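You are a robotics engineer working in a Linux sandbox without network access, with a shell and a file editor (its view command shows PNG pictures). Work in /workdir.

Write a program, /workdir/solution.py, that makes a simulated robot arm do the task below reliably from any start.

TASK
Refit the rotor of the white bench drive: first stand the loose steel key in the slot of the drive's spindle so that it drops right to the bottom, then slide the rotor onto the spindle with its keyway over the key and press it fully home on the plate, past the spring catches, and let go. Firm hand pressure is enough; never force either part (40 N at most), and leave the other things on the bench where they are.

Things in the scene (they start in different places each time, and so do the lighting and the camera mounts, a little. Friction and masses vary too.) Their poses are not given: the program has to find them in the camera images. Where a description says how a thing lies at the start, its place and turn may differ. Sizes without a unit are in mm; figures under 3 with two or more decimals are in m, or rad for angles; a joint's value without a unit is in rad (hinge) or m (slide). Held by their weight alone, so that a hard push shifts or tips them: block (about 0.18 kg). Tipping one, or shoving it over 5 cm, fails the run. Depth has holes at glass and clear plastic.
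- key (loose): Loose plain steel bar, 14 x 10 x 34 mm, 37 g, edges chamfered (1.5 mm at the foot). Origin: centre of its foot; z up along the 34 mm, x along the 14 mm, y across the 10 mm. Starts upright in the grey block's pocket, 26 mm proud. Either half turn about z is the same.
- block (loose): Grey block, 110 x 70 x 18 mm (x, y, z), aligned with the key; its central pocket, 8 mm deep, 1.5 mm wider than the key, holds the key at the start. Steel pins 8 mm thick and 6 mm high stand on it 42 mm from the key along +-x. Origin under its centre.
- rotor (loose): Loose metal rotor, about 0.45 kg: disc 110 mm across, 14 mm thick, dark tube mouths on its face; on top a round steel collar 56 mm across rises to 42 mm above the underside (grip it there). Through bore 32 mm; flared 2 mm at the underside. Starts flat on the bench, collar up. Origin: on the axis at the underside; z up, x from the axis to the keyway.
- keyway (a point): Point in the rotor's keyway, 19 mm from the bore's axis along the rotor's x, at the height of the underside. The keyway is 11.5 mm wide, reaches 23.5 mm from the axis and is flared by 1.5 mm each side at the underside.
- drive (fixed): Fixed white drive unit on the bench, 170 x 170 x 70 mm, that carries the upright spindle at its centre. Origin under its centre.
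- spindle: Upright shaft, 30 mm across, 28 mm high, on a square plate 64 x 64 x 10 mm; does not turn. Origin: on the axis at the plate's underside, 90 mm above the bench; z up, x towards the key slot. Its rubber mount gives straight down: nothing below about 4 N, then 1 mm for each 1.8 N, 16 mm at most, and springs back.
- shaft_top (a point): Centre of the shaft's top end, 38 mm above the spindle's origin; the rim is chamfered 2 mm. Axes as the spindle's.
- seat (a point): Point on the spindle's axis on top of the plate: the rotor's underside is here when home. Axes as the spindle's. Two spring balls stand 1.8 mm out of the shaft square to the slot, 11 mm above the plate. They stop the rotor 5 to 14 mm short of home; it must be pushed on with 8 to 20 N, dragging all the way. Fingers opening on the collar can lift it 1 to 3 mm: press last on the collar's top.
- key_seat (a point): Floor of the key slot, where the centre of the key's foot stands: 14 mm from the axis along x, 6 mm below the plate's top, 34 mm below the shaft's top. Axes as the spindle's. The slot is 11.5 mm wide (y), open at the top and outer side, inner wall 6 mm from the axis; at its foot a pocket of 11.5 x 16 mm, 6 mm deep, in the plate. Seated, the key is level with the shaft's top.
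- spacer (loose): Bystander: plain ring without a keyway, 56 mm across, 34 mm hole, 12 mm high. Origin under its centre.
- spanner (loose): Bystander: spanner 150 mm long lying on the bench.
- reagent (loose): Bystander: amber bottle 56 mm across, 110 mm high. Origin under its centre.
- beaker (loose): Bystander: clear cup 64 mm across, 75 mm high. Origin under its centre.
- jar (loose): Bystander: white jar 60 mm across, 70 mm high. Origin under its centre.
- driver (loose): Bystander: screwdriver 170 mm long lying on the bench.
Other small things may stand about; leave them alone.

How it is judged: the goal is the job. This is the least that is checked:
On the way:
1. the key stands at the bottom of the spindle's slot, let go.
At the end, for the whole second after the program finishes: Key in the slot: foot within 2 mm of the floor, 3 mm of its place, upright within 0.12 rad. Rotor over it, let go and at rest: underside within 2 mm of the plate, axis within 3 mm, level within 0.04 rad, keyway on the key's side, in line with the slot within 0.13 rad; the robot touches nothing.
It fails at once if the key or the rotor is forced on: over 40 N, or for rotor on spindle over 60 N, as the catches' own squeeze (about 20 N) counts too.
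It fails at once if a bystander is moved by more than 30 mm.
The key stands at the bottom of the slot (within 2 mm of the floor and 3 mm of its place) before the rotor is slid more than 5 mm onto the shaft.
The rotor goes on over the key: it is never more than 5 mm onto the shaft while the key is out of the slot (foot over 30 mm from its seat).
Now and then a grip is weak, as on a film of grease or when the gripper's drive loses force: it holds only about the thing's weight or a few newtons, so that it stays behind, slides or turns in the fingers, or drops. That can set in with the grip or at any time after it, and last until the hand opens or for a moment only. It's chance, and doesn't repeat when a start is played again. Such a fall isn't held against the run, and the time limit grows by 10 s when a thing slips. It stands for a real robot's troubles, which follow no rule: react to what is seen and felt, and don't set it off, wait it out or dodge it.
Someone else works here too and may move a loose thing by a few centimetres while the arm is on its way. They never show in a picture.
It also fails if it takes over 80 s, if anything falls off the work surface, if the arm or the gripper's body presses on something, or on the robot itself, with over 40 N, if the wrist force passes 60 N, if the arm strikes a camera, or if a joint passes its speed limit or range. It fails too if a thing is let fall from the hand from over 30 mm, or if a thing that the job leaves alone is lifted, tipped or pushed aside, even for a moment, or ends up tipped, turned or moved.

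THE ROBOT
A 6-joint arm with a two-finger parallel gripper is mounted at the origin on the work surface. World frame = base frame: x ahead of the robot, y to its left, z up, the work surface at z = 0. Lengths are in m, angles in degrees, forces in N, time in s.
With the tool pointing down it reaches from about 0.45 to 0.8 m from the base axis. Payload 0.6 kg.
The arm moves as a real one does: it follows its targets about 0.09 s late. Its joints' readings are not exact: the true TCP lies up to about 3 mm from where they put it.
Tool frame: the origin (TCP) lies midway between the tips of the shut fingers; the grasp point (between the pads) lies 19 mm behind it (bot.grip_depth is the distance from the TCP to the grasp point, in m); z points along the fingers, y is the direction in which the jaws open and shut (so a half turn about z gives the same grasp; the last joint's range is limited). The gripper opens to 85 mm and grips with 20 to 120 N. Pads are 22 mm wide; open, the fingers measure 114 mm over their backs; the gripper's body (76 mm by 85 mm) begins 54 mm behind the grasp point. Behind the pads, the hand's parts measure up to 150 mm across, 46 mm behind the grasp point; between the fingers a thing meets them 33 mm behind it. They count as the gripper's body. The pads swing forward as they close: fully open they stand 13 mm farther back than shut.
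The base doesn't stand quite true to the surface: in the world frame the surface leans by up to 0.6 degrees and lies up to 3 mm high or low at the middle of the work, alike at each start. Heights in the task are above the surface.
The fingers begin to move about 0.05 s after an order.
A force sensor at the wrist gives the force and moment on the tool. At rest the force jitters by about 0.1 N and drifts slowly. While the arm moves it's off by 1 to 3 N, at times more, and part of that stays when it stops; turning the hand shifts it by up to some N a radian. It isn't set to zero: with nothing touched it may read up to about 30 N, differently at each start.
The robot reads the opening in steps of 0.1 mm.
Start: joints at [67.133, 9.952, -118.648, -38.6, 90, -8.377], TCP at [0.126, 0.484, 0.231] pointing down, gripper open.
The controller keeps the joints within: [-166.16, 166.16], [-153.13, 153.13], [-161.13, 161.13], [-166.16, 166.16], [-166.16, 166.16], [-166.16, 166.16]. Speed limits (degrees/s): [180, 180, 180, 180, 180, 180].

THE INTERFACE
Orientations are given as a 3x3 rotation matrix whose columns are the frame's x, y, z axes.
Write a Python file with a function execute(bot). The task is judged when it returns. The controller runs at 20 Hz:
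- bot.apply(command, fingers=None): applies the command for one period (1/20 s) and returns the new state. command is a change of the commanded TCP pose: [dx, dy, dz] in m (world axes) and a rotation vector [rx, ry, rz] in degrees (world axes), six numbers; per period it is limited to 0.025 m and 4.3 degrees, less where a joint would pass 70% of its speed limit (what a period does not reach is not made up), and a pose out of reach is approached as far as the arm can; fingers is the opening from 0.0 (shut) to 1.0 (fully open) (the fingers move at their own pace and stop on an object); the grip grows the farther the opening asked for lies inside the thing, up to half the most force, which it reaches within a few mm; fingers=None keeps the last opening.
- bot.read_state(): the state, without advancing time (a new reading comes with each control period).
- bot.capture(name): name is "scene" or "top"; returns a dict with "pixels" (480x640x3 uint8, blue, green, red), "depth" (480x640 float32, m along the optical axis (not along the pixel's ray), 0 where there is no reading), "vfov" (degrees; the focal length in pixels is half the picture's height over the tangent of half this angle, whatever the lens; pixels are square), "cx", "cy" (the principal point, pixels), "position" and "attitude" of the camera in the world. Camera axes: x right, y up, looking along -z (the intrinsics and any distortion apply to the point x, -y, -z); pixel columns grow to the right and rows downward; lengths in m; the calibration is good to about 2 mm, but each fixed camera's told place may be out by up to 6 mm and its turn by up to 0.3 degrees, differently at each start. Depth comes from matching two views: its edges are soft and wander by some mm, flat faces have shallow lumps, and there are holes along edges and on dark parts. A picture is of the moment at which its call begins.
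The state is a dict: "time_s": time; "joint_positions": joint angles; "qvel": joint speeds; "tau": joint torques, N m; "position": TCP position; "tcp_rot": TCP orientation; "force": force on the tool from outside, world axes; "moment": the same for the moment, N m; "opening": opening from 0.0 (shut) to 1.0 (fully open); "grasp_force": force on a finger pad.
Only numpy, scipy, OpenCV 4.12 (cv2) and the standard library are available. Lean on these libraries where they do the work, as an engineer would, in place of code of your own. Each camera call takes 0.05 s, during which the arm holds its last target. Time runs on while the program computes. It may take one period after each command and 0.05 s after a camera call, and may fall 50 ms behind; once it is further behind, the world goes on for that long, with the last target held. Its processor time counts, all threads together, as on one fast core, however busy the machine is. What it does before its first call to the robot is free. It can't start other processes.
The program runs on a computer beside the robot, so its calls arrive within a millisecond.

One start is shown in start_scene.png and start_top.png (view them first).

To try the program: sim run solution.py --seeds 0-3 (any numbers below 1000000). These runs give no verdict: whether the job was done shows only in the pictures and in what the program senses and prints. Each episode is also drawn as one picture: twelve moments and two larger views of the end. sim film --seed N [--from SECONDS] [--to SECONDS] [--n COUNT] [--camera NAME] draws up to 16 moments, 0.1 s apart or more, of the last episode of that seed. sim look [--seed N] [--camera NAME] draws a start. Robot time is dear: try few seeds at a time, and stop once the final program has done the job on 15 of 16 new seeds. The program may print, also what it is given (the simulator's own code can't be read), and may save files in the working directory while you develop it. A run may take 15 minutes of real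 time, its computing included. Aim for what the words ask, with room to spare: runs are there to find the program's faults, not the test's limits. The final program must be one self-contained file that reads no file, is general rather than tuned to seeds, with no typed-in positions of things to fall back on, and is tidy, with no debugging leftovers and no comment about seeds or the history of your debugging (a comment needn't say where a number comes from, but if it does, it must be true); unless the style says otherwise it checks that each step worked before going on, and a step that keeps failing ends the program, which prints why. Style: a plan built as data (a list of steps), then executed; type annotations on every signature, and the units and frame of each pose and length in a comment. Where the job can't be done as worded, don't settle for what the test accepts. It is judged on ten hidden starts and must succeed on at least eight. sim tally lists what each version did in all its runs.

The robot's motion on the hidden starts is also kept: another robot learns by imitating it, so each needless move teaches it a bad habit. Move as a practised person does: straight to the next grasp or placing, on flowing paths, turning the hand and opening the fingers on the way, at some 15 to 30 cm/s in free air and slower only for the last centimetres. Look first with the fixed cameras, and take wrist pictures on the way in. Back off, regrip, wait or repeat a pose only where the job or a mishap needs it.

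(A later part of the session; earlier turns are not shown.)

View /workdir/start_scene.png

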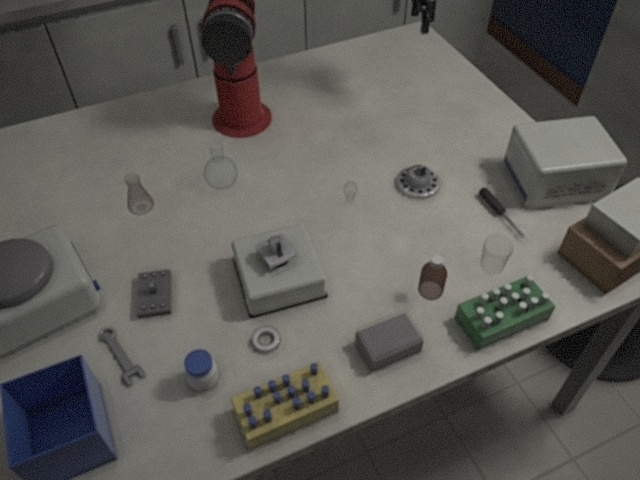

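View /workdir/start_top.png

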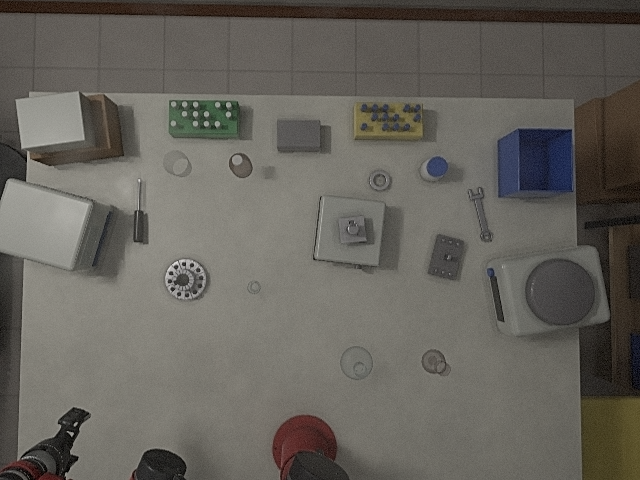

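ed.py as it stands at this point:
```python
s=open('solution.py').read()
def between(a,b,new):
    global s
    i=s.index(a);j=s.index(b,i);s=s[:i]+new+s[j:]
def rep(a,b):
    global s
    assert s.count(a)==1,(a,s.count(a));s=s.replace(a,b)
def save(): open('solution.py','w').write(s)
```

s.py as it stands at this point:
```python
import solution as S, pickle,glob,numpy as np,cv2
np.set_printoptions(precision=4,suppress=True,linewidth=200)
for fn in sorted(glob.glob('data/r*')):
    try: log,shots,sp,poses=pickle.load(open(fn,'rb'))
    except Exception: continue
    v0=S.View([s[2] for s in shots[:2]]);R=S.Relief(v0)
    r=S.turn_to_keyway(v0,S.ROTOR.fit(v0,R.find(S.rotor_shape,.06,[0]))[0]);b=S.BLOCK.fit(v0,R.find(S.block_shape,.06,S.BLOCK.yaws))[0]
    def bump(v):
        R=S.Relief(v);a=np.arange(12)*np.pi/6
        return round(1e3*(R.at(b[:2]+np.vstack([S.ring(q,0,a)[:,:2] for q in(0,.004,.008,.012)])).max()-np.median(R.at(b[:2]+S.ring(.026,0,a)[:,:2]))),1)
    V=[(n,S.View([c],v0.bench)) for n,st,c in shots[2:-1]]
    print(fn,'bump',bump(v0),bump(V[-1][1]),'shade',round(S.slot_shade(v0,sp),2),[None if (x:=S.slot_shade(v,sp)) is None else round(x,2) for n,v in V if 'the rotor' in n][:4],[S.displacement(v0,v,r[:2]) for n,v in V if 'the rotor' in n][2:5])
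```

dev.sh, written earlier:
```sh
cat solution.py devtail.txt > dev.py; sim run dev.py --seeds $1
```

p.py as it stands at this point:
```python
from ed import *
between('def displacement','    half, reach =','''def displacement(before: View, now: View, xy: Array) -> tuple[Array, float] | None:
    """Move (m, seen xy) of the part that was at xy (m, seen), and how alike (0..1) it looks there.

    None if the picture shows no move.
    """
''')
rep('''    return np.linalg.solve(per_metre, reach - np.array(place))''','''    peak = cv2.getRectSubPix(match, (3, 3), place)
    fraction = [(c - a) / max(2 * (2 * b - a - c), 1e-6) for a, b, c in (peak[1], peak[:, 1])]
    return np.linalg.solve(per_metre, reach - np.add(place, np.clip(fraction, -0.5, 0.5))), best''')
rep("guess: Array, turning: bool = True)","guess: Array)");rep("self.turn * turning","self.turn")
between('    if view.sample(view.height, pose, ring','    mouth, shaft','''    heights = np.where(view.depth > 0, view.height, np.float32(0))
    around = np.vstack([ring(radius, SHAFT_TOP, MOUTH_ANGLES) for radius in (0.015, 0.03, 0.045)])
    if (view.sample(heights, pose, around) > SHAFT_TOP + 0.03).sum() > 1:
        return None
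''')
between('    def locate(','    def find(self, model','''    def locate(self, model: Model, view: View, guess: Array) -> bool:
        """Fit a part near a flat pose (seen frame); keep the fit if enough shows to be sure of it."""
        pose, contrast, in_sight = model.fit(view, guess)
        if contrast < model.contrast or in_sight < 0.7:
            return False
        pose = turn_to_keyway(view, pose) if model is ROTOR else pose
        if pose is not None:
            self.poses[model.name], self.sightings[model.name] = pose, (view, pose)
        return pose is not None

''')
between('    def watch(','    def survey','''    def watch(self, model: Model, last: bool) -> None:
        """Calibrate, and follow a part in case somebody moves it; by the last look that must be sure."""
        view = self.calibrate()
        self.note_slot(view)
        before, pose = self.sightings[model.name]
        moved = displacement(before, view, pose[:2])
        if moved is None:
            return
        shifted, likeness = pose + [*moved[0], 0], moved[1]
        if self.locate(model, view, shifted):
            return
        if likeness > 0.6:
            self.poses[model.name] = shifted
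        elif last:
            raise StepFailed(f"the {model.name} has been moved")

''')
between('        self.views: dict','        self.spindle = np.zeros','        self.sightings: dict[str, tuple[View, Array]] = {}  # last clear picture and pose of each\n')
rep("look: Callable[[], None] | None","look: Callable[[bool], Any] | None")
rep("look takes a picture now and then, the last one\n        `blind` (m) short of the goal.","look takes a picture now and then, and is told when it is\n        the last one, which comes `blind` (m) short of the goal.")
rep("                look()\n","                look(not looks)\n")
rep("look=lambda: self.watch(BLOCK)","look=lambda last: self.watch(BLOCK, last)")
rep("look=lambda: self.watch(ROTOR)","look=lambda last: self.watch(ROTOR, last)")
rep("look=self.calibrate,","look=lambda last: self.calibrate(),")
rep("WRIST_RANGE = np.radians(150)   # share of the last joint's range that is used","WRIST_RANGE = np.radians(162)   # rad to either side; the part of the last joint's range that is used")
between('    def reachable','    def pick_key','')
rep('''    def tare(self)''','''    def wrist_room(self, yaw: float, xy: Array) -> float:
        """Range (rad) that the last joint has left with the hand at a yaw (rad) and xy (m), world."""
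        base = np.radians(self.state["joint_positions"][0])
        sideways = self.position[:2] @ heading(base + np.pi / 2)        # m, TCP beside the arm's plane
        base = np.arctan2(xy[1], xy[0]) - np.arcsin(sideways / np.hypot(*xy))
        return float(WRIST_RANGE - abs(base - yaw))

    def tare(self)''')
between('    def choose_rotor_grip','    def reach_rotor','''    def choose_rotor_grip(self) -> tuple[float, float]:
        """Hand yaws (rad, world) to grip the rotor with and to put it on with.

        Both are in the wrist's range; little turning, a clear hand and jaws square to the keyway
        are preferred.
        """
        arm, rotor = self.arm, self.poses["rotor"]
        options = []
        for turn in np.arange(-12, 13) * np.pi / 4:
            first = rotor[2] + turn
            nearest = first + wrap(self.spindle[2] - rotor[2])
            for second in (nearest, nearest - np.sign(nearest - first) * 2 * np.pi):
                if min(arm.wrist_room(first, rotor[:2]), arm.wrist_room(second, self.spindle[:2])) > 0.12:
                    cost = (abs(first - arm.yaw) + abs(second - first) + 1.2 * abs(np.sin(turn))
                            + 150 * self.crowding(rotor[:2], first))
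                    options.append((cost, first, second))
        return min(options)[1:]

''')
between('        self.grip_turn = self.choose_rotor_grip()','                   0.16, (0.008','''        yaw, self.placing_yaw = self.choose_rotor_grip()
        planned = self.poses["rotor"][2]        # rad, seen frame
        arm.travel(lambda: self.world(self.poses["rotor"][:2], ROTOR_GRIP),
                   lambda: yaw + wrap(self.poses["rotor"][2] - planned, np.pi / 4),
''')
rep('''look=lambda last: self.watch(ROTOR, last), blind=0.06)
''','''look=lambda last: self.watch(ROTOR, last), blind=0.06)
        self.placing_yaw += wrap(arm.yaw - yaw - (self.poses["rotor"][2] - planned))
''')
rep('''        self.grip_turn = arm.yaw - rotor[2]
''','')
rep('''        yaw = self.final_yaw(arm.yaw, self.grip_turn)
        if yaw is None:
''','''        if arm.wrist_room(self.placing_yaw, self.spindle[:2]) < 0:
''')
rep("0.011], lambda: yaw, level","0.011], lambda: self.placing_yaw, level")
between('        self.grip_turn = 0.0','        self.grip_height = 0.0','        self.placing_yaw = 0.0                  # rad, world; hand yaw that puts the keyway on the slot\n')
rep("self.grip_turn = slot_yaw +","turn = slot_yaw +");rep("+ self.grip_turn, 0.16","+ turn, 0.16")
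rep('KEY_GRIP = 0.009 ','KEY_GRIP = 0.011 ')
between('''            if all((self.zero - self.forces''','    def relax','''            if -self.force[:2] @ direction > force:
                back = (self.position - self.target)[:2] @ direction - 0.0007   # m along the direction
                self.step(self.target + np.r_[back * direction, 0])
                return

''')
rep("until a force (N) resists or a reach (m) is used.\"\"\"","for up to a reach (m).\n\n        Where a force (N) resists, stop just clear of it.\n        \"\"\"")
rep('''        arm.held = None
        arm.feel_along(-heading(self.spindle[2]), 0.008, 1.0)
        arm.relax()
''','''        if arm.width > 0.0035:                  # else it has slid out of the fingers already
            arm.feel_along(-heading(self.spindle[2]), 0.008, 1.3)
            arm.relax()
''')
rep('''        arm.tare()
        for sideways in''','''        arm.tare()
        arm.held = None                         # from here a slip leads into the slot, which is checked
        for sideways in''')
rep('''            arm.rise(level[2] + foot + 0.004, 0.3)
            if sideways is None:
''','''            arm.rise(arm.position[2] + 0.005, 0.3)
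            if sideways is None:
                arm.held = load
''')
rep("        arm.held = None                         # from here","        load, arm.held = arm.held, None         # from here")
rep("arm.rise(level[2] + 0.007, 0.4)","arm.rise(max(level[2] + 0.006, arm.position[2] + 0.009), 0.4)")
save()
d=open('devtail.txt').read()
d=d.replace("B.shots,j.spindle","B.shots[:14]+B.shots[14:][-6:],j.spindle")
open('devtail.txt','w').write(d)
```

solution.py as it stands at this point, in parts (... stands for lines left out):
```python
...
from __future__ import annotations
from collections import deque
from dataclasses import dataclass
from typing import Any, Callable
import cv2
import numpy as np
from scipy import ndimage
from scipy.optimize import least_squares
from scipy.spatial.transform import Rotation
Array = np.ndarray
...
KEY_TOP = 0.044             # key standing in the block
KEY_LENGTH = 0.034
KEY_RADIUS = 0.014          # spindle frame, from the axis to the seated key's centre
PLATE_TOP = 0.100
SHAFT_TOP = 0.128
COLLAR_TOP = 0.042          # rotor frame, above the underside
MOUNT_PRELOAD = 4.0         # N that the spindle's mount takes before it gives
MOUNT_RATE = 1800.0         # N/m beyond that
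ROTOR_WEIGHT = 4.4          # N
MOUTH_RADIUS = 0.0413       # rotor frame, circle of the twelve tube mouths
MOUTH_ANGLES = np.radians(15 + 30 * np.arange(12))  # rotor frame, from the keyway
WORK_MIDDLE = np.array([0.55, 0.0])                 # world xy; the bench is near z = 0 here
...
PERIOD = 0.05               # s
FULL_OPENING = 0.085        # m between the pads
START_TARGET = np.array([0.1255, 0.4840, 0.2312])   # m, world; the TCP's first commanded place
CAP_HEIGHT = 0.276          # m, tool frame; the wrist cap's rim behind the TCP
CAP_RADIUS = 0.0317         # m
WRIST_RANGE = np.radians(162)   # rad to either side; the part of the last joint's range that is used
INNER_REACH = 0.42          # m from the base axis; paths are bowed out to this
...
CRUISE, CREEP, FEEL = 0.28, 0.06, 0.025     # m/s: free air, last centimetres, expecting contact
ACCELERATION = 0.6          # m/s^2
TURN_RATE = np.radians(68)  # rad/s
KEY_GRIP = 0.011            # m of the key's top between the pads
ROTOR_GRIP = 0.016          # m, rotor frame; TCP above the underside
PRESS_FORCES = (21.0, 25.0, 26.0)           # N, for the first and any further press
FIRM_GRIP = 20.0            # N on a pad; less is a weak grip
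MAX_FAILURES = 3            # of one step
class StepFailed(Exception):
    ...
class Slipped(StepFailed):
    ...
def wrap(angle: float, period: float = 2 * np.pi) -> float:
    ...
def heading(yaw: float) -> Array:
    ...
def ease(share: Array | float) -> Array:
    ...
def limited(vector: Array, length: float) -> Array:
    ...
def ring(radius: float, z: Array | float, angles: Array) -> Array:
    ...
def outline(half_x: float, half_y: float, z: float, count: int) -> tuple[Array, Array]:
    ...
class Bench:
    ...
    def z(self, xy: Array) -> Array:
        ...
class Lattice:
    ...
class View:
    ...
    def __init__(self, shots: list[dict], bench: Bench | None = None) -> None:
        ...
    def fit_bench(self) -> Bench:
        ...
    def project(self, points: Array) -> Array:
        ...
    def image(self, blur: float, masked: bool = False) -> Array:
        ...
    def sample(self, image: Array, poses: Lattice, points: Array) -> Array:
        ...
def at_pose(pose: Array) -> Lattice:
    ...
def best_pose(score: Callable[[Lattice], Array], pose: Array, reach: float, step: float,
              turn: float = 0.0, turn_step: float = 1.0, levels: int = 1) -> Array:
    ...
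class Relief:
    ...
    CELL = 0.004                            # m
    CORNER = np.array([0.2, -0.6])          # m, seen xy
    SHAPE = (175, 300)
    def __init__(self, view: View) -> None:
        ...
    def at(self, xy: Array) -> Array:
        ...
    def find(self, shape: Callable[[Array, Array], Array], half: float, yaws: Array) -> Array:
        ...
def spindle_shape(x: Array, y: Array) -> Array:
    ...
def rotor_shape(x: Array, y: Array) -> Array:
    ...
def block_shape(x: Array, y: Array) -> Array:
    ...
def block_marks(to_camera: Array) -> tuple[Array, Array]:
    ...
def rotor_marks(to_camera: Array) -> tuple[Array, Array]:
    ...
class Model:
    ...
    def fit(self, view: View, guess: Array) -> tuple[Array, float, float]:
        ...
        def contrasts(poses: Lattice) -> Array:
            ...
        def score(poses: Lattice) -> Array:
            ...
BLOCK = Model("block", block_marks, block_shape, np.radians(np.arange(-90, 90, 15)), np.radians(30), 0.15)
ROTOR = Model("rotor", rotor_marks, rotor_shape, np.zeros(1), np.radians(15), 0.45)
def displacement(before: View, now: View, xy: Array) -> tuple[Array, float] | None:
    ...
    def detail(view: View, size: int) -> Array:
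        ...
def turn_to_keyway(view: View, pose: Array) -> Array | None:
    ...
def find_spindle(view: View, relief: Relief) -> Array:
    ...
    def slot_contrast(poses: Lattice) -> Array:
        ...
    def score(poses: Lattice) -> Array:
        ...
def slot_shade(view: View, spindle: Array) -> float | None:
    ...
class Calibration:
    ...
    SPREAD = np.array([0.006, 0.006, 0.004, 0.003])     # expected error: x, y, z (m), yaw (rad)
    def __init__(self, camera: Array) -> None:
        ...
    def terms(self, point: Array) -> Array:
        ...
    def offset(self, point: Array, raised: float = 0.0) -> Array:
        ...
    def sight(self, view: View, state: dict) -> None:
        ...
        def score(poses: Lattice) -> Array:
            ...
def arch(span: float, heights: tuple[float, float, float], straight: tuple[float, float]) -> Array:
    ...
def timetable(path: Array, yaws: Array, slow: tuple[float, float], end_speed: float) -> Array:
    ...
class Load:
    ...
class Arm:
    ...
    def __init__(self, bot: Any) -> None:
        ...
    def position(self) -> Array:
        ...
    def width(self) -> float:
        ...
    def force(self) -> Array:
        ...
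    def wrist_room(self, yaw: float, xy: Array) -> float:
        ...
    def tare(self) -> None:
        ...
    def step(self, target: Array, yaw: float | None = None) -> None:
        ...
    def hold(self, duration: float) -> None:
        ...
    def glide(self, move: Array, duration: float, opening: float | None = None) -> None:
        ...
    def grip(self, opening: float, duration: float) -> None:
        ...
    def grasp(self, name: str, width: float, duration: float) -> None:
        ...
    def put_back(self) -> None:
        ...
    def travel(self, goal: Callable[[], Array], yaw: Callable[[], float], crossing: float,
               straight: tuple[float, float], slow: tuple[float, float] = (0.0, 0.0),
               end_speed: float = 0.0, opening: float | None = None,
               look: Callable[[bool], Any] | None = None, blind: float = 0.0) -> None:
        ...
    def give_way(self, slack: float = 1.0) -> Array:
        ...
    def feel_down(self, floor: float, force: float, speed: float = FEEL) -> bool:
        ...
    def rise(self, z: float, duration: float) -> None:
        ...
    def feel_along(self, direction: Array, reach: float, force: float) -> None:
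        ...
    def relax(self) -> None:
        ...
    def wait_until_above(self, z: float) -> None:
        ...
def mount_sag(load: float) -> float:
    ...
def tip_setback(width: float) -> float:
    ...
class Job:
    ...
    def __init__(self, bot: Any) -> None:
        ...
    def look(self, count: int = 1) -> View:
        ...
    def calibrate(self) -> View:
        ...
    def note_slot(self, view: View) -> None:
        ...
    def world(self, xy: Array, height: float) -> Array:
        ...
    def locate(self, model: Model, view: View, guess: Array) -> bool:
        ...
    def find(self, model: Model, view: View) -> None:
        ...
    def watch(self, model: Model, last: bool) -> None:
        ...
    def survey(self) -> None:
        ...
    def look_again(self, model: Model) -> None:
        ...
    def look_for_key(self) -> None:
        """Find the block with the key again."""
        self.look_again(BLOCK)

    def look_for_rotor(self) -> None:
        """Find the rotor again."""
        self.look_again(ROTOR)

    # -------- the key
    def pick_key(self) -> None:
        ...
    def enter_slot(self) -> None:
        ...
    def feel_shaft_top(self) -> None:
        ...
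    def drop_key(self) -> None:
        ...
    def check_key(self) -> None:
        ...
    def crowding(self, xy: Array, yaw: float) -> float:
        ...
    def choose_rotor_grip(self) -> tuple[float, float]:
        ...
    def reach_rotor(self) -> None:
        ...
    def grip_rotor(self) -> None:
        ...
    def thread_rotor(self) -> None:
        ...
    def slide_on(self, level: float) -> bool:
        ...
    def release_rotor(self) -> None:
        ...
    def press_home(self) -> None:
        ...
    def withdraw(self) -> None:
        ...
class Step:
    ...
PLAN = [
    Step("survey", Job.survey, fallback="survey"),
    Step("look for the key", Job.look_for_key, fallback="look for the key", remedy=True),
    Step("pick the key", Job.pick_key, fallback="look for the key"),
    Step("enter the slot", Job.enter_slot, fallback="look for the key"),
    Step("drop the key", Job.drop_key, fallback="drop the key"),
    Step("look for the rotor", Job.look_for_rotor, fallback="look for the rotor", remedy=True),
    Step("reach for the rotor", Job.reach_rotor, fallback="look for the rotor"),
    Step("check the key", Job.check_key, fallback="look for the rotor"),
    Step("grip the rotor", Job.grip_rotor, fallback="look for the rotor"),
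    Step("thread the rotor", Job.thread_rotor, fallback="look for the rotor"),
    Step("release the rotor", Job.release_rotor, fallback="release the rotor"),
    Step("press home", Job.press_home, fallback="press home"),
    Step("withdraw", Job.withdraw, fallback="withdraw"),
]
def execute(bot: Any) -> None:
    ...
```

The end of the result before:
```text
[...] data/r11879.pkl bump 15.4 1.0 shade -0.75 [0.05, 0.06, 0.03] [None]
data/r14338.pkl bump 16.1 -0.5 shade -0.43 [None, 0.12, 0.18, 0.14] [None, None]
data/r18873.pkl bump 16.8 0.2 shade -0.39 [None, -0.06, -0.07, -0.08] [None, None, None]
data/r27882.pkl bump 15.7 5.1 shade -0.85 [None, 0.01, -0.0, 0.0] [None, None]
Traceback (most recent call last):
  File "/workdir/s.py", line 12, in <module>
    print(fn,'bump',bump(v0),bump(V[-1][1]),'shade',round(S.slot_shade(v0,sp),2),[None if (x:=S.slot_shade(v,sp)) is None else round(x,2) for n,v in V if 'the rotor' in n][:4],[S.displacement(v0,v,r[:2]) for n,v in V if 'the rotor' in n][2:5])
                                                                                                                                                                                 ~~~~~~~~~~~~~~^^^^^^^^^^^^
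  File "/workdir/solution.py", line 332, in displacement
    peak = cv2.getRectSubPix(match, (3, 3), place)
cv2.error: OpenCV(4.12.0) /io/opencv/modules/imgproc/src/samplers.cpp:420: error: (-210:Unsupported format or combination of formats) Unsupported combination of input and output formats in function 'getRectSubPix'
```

```bash
cd /workdir; cat > p.py <<'E'
from ed import *
rep("cv2.getRectSubPix(match, (3, 3), place)","cv2.getRectSubPix(match.astype(np.float32), (3, 3), place)")
rep('''        self.look_again(BLOCK)
''','''        self.look_again(BLOCK)
        centre = self.poses["block"][:2]        # m, seen xy
        middle, around = ([self.relief.at(centre + ring(radius, 0, MOUTH_ANGLES)[:, :2]) for radius in radii]
                          for radii in ((0.002, 0.006, 0.012), (0.026,)))
        if np.max(middle) - np.median(around) < 0.008:
            raise StepFailed("the key is not in the block, and a fallen key cannot be stood up again")
''')
save()
E
python3 p.py; python3 s.py | tail -7;  sh dev.sh 7,9-13 | cut -c1-150
```

```text
data/r27882.pkl bump 15.7 5.1 shade -0.85 [None, 0.01, -0.0, 0.0] [None, None]
data/r40421.pkl bump 13.7 1.3 shade -0.5 [-0.02, 0.07, 0.05, 0.07] [(array([-0.0192, -0.0107]), 0.917733505631187), (array([-0.0192, -0.0107]), 0.9312461330195692), (array([-0.0191, -0.0107]), 0.9630214465791397)]
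data/r40534.pkl bump 11.9 2.1 shade -0.67 [None, 0.01, 0.02, -0.0] [None, (array([ 0.0168, -0.0094]), 0.8822897205495838)]
data/r41052.pkl bump 13.3 -0.6 shade -0.93 [None, 0.05, 0.05, 0.01] [None, (array([0.009 , 0.0131]), 0.8987800920087738)]
data/r45601.pkl bump 16.8 3.7 shade -1.05 [None, 0.06, -0.06] [None]
data/r53361.pkl bump 17.7 0.6 shade -0.83 [None, 0.06, 0.0, 0.01] [None, None, None]
data/r81349.pkl bump 19.3 1.9 shade -0.46 [0.2, 0.19, 0.19, 0.2] [(array([-0.0284,  0.0254]), 0.8882091717513177), (array([-0.0128,  0.0214]), 0.9328225746223642)]
seed 7: ran (21.0 s)
  peaks (forces smoothed over 0.04 s; joint_speed as a share of its limit): {'wrist_N': 21.32, 'joint_speed': 0.22}
  printed:
     0.00 survey             p[124.9 482.5 227.3] yaw75 F[0. 0. 0.] w85.0 g0 off[0. 0. 0. 0.] lift0.0
     2.95 pick the key       p[476.8 365.9  31.4] yaw17 F[ 0.1 -0.   0.4] w8.0 g59 off[-1.9 -2.1  2.9  1.2] lift0.0
     7.60 enter the slot     p[654.7 -55.  131.8] yaw11 F[0.2 0.3 0.2] w8.0 g59 off[-1.5 -1.1  4.8  2.5] lift1.8
     8.90 drop the key       p[652.6 -55.4 133.1] yaw11 F[-0.   0.   0.4] w1.0 g0 off[-1.5 -1.1  4.8  2.5] lift1.8
    11.55 reach for the rotor p[ 538.8 -394.3   20.9] yaw-53 F[-0.7 -0.4 -0.1] w78.0 g0 off[-1.2 -1.4  4.1  3.4] lift1.8
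    11.55 check the key      p[ 538.8 -394.3   20.9] yaw-53 F[-0.7 -0.4 -0.1] w78.0 g0 off[-1.2 -1.4  4.1  3.4] lift1.8
    12.05 grip the rotor     p[ 539.7 -395.2   20.5] yaw-53 F[-0.2 -0.4  2. ] w53.9 g65 off[-1.2 -1.4  4.1  3.4] lift1.8
          slide True shift -2.2 -0.5 depth 20.3 shade -0.39 [-0.07 -0.08 -0.08]
    16.05 thread the rotor   p[638.1 -59.1 126.1] yaw11 F[-2.3 -0.5  7.6] w53.8 g65 off[-1.2 -1.4  4.1  3.4] lift1.8
    17.10 release the rotor  p[638.1 -59.2 160.6] yaw11 F[ 0.3  0.2 -0.2] w44.3 g0 off[-1.2 -1.4  4.1  3.4] lift1.8
          short 0.2 at 25.4 N
    18.60 press home         p[639.2 -59.3 131.1] yaw11 F[-2.7 -0.1 21. ] w38.1 g11 off[-1.2 -1.4  4.1  3.4] lift1.8
    19.60 withdraw           p[638.3 -59.  183.5] yaw11 F[0.1 0.2 0.1] w38.1 g0 off[-1.2 -1.4  4.1  3.4] lift1.8
    The key is seated and the rotor is home.
    WEAK [] [] 0
    tag 18873
seed 9: ran (24.3 s)
  peaks (forces smoothed over 0.04 s; joint_speed as a share of its limit): {'wrist_N': 21.06, 'joint_speed': 0.35}; upsets: ['rotor was moved 22 mm a
  printed:
     0.00 survey             p[124.9 482.5 227.3] yaw75 F[0. 0. 0.] w85.0 g0 off[0. 0. 0. 0.] lift0.0
     5.05 pick the key       p[ 521.  -392.6   35.2] yaw32 F[-0.2 -0.2  0.4] w7.8 g59 off[ 4.4  5.3 -3.3  1.6] lift0.0
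     9.15 enter the slot     p[670.5 -55.8 132.5] yaw32 F[ 0.5 -0.3 -0.1] w7.8 g59 off[ 4.9  4.  -0.4  0.3] lift2.8
    10.50 drop the key       p[668.8 -57.2 133.8] yaw32 F[-0.   0.2  0.4] w1.0 g0 off[ 4.9  4.  -0.4  0.3] lift2.8
    13.40 reach for the rotor p[455.4 319.3  19.5] yaw70 F[-0.2 -0.1 -0.5] w78.0 g0 off[ 5.9  3.   2.  -2.3] lift2.8
    13.40 check the key      p[455.4 319.3  19.5] yaw70 F[-0.2 -0.1 -0.5] w78.0 g0 off[ 5.9  3.   2.  -2.3] lift2.8
    13.90 grip the rotor     p[456.4 319.7  18.1] yaw70 F[ 0.1 -0.5  3. ] w53.8 g65 off[ 5.9  3.   2.  -2.3] lift2.8
          slide True shift 0.2 -0.3 depth 19.0 shade -0.5 [-0.04  0.03  0.08  0.09]
    19.30 thread the rotor   p[658.8 -64.2 128.1] yaw-148 F[-2.7  0.   7.4] w53.8 g65 off[ 5.9  3.   2.  -2.3] lift2.8
    20.35 release the rotor  p[658.8 -64.2 162.6] yaw-148 F[ 0.2 -0.1  0.1] w44.3 g0 off[ 5.9  3.   2.  -2.3] lift2.8
          short -0.1 at 25.3 N
    21.90 press home         p[659.6 -64.2 131.6] yaw-148 F[-2.2  0.2 20.9] w38.1 g10 off[ 5.9  3.   2.  -2.3] lift2.8
    22.90 withdraw           p[659.  -64.4 184.2] yaw-148 F[-0.3  0.5  0.2] w38.1 g0 off[ 5.9  3.   2.  -2.3] lift2.8
    The key is seated and the rotor is home.
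    WEAK [] [] 0
    tag 40421
seed 10: ran (19.1 s)
  peaks (forces smoothed over 0.04 s; joint_speed as a share of its limit): {'wrist_N': 21.38, 'joint_speed': 0.42}
  printed:
     0.00 survey             p[124.9 482.5 227.3] yaw75 F[0. 0. 0.] w85.0 g0 off[0. 0. 0. 0.] lift0.0
     2.85 pick the key       p[412.5 294.8  33.4] yaw25 F[0.1 0.1 1.1] w7.7 g59 off[0.4 1.2 1.8 0.3] lift0.0
     6.95 enter the slot     p[521.  -90.3 132.5] yaw10 F[-0.2 -1.7  0.3] w7.7 g59 off[ 0.1  1.   1.8 -0.1] lift3.1
     8.30 drop the key       p[519.4 -91.3 133.7] yaw10 F[-0.2  0.3  0.6] w1.0 g0 off[ 0.1  1.   1.8 -0.1] lift3.1
    10.40 reach for the rotor p[ 501.8 -282.8   20.1] yaw47 F[ 0.4  0.  -0.5] w78.0 g0 off[-0.2  1.8  4.1 -0.2] lift3.1
    10.40 check the key      p[ 501.8 -282.8   20.1] yaw47 F[ 0.4  0.  -0.5] w78.0 g0 off[-0.2  1.8  4.1 -0.2] lift3.1
    10.90 grip the rotor     p[ 503.2 -283.9   20.4] yaw47 F[-0.  -0.2  5.6] w53.8 g64 off[-0.2  1.8  4.1 -0.2] lift3.1
          slide True shift 0.7 -0.6 depth 20.6 shade -0.7 [0.08 0.07]
    14.25 thread the rotor   p[508.5 -94.1 126.4] yaw10 F[-2.3 -0.1  7.5] w53.8 g64 off[-0.2  1.8  4.1 -0.2] lift3.1
    15.30 release the rotor  p[508.3 -93.8 160.5] yaw10 F[-0.3 -0.  -0.3] w44.3 g0 off[-0.2  1.8  4.1 -0.2] lift3.1
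          short -0.2 at 25.6 N
    16.70 press home         p[509.4 -94.3 131.3] yaw10 F[-2.1  0.8 21.2] w38.1 g11 off[-0.2  1.8  4.1 -0.2] lift3.1
    17.70 withdraw           p[508.3 -94.1 183.4] yaw10 F[-0.6 -0.3  0.1] w38.1 g0 off[-0.2  1.8  4.1 -0.2] lift3.1
    The key is seated and the rotor is home.
    WEAK [] [] 0
    tag 05539
seed 11: ran (20.35 s)
  peaks (forces smoothed over 0.04 s; joint_speed as a share of its limit): {'wrist_N': 21.81, 'joint_speed': 0.42}
  printed:
     0.00 survey             p[124.9 482.5 227.3] yaw75 F[0. 0. 0.] w85.0 g0 off[0. 0. 0. 0.] lift0.0
     3.00 pick the key       p[496.3 366.2  31.7] yaw34 F[0.  0.2 0.7] w7.8 g59 off[-6.8 -0.2 -0.4  3. ] lift0.0
     7.50 enter the slot     p[ 521.5 -124.5  133.1] yaw-35 F[0.  0.2 0.2] w7.8 g59 off[-6.1  0.6  0.8  4.5] lift2.9
     8.65 drop the key       p[ 520.8 -124.   134.2] yaw-35 F[-0.  -0.1  0.2] w1.0 g0 off[-6.1  0.6  0.8  4.5] lift2.9
    10.80 reach for the rotor p[ 644.2 -288.1   20.6] yaw-44 F[-0.3  0.2 -0.4] w78.0 g0 off[-6.7  0.7  0.9  3.1] lift2.9
    10.80 check the key      p[ 644.2 -288.1   20.6] yaw-44 F[-0.3  0.2 -0.4] w78.0 g0 off[-6.7  0.7  0.9  3.1] lift2.9
    11.30 grip the rotor     p[ 645.7 -288.2   21. ] yaw-44 F[0.5 0.3 2.1] w53.8 g64 off[-6.7  0.7  0.9  3.1] lift2.9
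          slide True shift 0.6 -0.5 depth 28.7 shade -0.55 [0.07 0.03]
    15.70 thread the rotor   p[ 510.7 -117.1  118.8] yaw-170 F[-0.1  0.1  7.4] w53.8 g65 off[-6.7  0.7  0.9  3.1] lift2.9
    16.75 release the rotor  p[ 510.6 -117.1  152.9] yaw-170 F[ 0.2 -0.  -0.1] w44.3 g0 off[-6.7  0.7  0.9  3.1] lift2.9
          short -1.2 at 25.8 N
    17.95 press home         p[ 511.8 -117.6  130.6] yaw-170 F[-2.6  0.8 21.4] w38.1 g11 off[-6.7  0.7  0.9  3.1] lift2.9
    18.95 withdraw           p[ 510.6 -117.2  183.8] yaw-170 F[-0.1  0.1  0.3] w38.1 g0 off[-6.7  0.7  0.9  3.1] lift2.9
    The key is seated and the rotor is home.
    WEAK [] [] 0
    tag 06365
seed 12: ran (24.8 s)
  peaks (forces smoothed over 0.04 s; joint_speed as a share of its limit): {'wrist_N': 20.83, 'joint_speed': 0.26}
  printed:
     0.00 survey             p[124.9 482.5 227.3] yaw75 F[0. 0. 0.] w85.0 g0 off[0. 0. 0. 0.] lift0.0
     3.10 pick the key       p[528.1 368.9  32.6] yaw13 F[-0.   0.   0.2] w7.8 g59 off[-1.2  3.3  2.4  0.4] lift0.0
     3.25 enter the slot     p[527.5 368.7  33.4] yaw13 F[-0.2  0.1 -1.2] w9.3 g17 off[-1.2  3.3  2.4  0.4] lift0.0
    enter the slot: the grip on the key went weak on lifting
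     6.10 look for the key   p[258.6 428.4 231. ] yaw37 F[-0.2 -0.   0.6] w25.4 g0 off[-1.2  3.3  2.4  0.4] lift0.0
     8.70 pick the key       p[528.2 369.3  32.7] yaw12 F[ 0.5 -0.1 -0.1] w7.8 g59 off[-1.2  3.5  2.8  0.7] lift0.0
    12.50 enter the slot     p[593.4  88.4 132.1] yaw-31 F[-0.1  0.1  0.3] w7.8 g59 off[-1.7  3.7  3.3 -0.3] lift2.4
    13.55 drop the key       p[593.7  88.2 132.9] yaw-31 F[-0.4  0.1  0.5] w1.0 g0 off[-1.7  3.7  3.3 -0.3] lift2.4
    15.85 reach for the rotor p[ 536.5 -162.7   19.9] yaw-47 F[-0.  -0.2 -0.7] w78.0 g0 off[-2.5  4.6  5.2 -2.5] lift2.4
    15.85 check the key      p[ 536.5 -162.7   19.9] yaw-47 F[-0.  -0.2 -0.7] w78.0 g0 off[-2.5  4.6  5.2 -2.5] lift2.4
    16.35 grip the rotor     p[ 537.7 -163.3   19.5] yaw-47 F[ 0.6 -0.7  3.3] w53.9 g64 off[-2.5  4.6  5.2 -2.5] lift2.4
          slide True shift -0.2 -0.8 depth 20.0 shade -0.3 [-0.02 -0.05]
    19.95 thread the rotor   p[581.1  95.  126.3] yaw-31 F[-2.  -1.3  7.4] w53.8 g64 off[-2.5  4.6  5.2 -2.5] lift2.4
    21.00 release the rotor  p[581.2  94.7 160.6] yaw-31 F[0.4 0.3 0.2] w44.3 g0 off[-2.5  4.6  5.2 -2.5] lift2.4
          short 0.1 at 24.8 N
    22.40 press home         p[581.9  94.7 131.2] yaw-31 F[-2.5  0.1 20.4] w38.1 g10 off[-2.5  4.6  5.2 -2.5] lift2.4
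    23.40 withdraw           p[581.3  95.  183.3] yaw-31 F[-0.5  0.2  0. ] w38.1 g0 off[-2.5  4.6  5.2 -2.5] lift2.4
    The key is seated and the rotor is home.
    WEAK [('enter the slot', 3.25)] [('enter the slot', 3.25)] 1
    tag 21583
seed 13: ran (24.95 s)
  peaks (forces smoothed over 0.04 s; joint_speed as a share of its limit): {'wrist_N': 21.66, 'joint_speed': 0.57}; upsets: ['rotor was moved 32 mm a
  printed:
     0.00 survey             p[124.9 482.5 227.3] yaw75 F[0. 0. 0.] w85.0 g0 off[0. 0. 0. 0.] lift0.0
     2.70 pick the key       p[370.3 307.9  31.6] yaw14 F[0.5 0.2 0.7] w7.8 g59 off[4.8 4.9 0.7 0.9] lift0.0
     2.85 enter the slot     p[369.2 307.3  32.2] yaw14 F[ 0.3  0.1 -1.5] w9.3 g19 off[4.8 4.9 0.7 0.9] lift0.0
    enter the slot: the grip on the key went weak on lifting
     5.50 look for the key   p[221.1 446.5 229.8] yaw38 F[-0.7  0.4  0.4] w25.7 g0 off[4.8 4.9 0.7 0.9] lift0.0
     7.90 pick the key       p[370.3 308.4  31.5] yaw14 F[ 1.  -0.7  0.9] w7.8 g59 off[5.3 5.3 1.2 2.7] lift0.0
    11.80 enter the slot     p[551.8  33.5 132. ] yaw-36 F[-0.5 -0.2  0.1] w7.8 g59 off[5.  5.3 1.2 1.8] lift2.6
    13.05 drop the key       p[551.4  33.5 133. ] yaw-36 F[-0.1 -0.3  0.4] w1.0 g0 off[5.  5.3 1.2 1.8] lift2.6
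    15.40 reach for the rotor p[ 566.6 -265.5   21. ] yaw27 F[-0.3  0.6 -0.4] w78.0 g0 off[ 5.2  4.6 -0.4  1.6] lift2.6
    15.40 check the key      p[ 566.6 -265.5   21. ] yaw27 F[-0.3  0.6 -0.4] w78.0 g0 off[ 5.2  4.6 -0.4  1.6] lift2.6
    15.90 grip the rotor     p[ 567.6 -266.    20.2] yaw27 F[-0.5 -0.1  2.4] w53.8 g65 off[ 5.2  4.6 -0.4  1.6] lift2.6
          slide True shift -3.4 -1.1 depth 20.7 shade -0.89 [0.06 0.08 0.06]
    20.05 thread the rotor   p[536.2  43.2 125.8] yaw144 F[-2.   0.9  7.4] w53.8 g65 off[ 5.2  4.6 -0.4  1.6] lift2.6
    21.10 release the rotor  p[536.1  43.2 159.9] yaw144 F[ 0.2 -0.  -0.1] w44.3 g0 off[ 5.2  4.6 -0.4  1.6] lift2.6
          short -0.5 at 25.8 N
    22.55 press home         p[536.9  42.9 130.2] yaw144 F[-2.3  0.2 21.4] w38.1 g11 off[ 5.2  4.6 -0.4  1.6] lift2.6
    23.55 withdraw           p[536.2  43.1 182.9] yaw144 F[0.  0.  0.2] w38.1 g0 off[ 5.2  4.6 -0.4  1.6] lift2.6
    The key is seated and the rotor is home.
    WEAK [('enter the slot', 2.85)] [('enter the slot', 2.85)] 1
    tag 87325
seed 7 drawn, picture: /workdir/pics/film_40_7.png
seed 9 drawn, picture: /workdir/pics/film_40_9.png
seed 10 drawn, picture: /workdir/pics/film_40_10.png
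seed 11 drawn, picture: /workdir/pics/film_40_11.png
seed 12 drawn, picture: /workdir/pics/film_40_12.png
seed 13 drawn, picture: /workdir/pics/film_40_13.png
6 run
```

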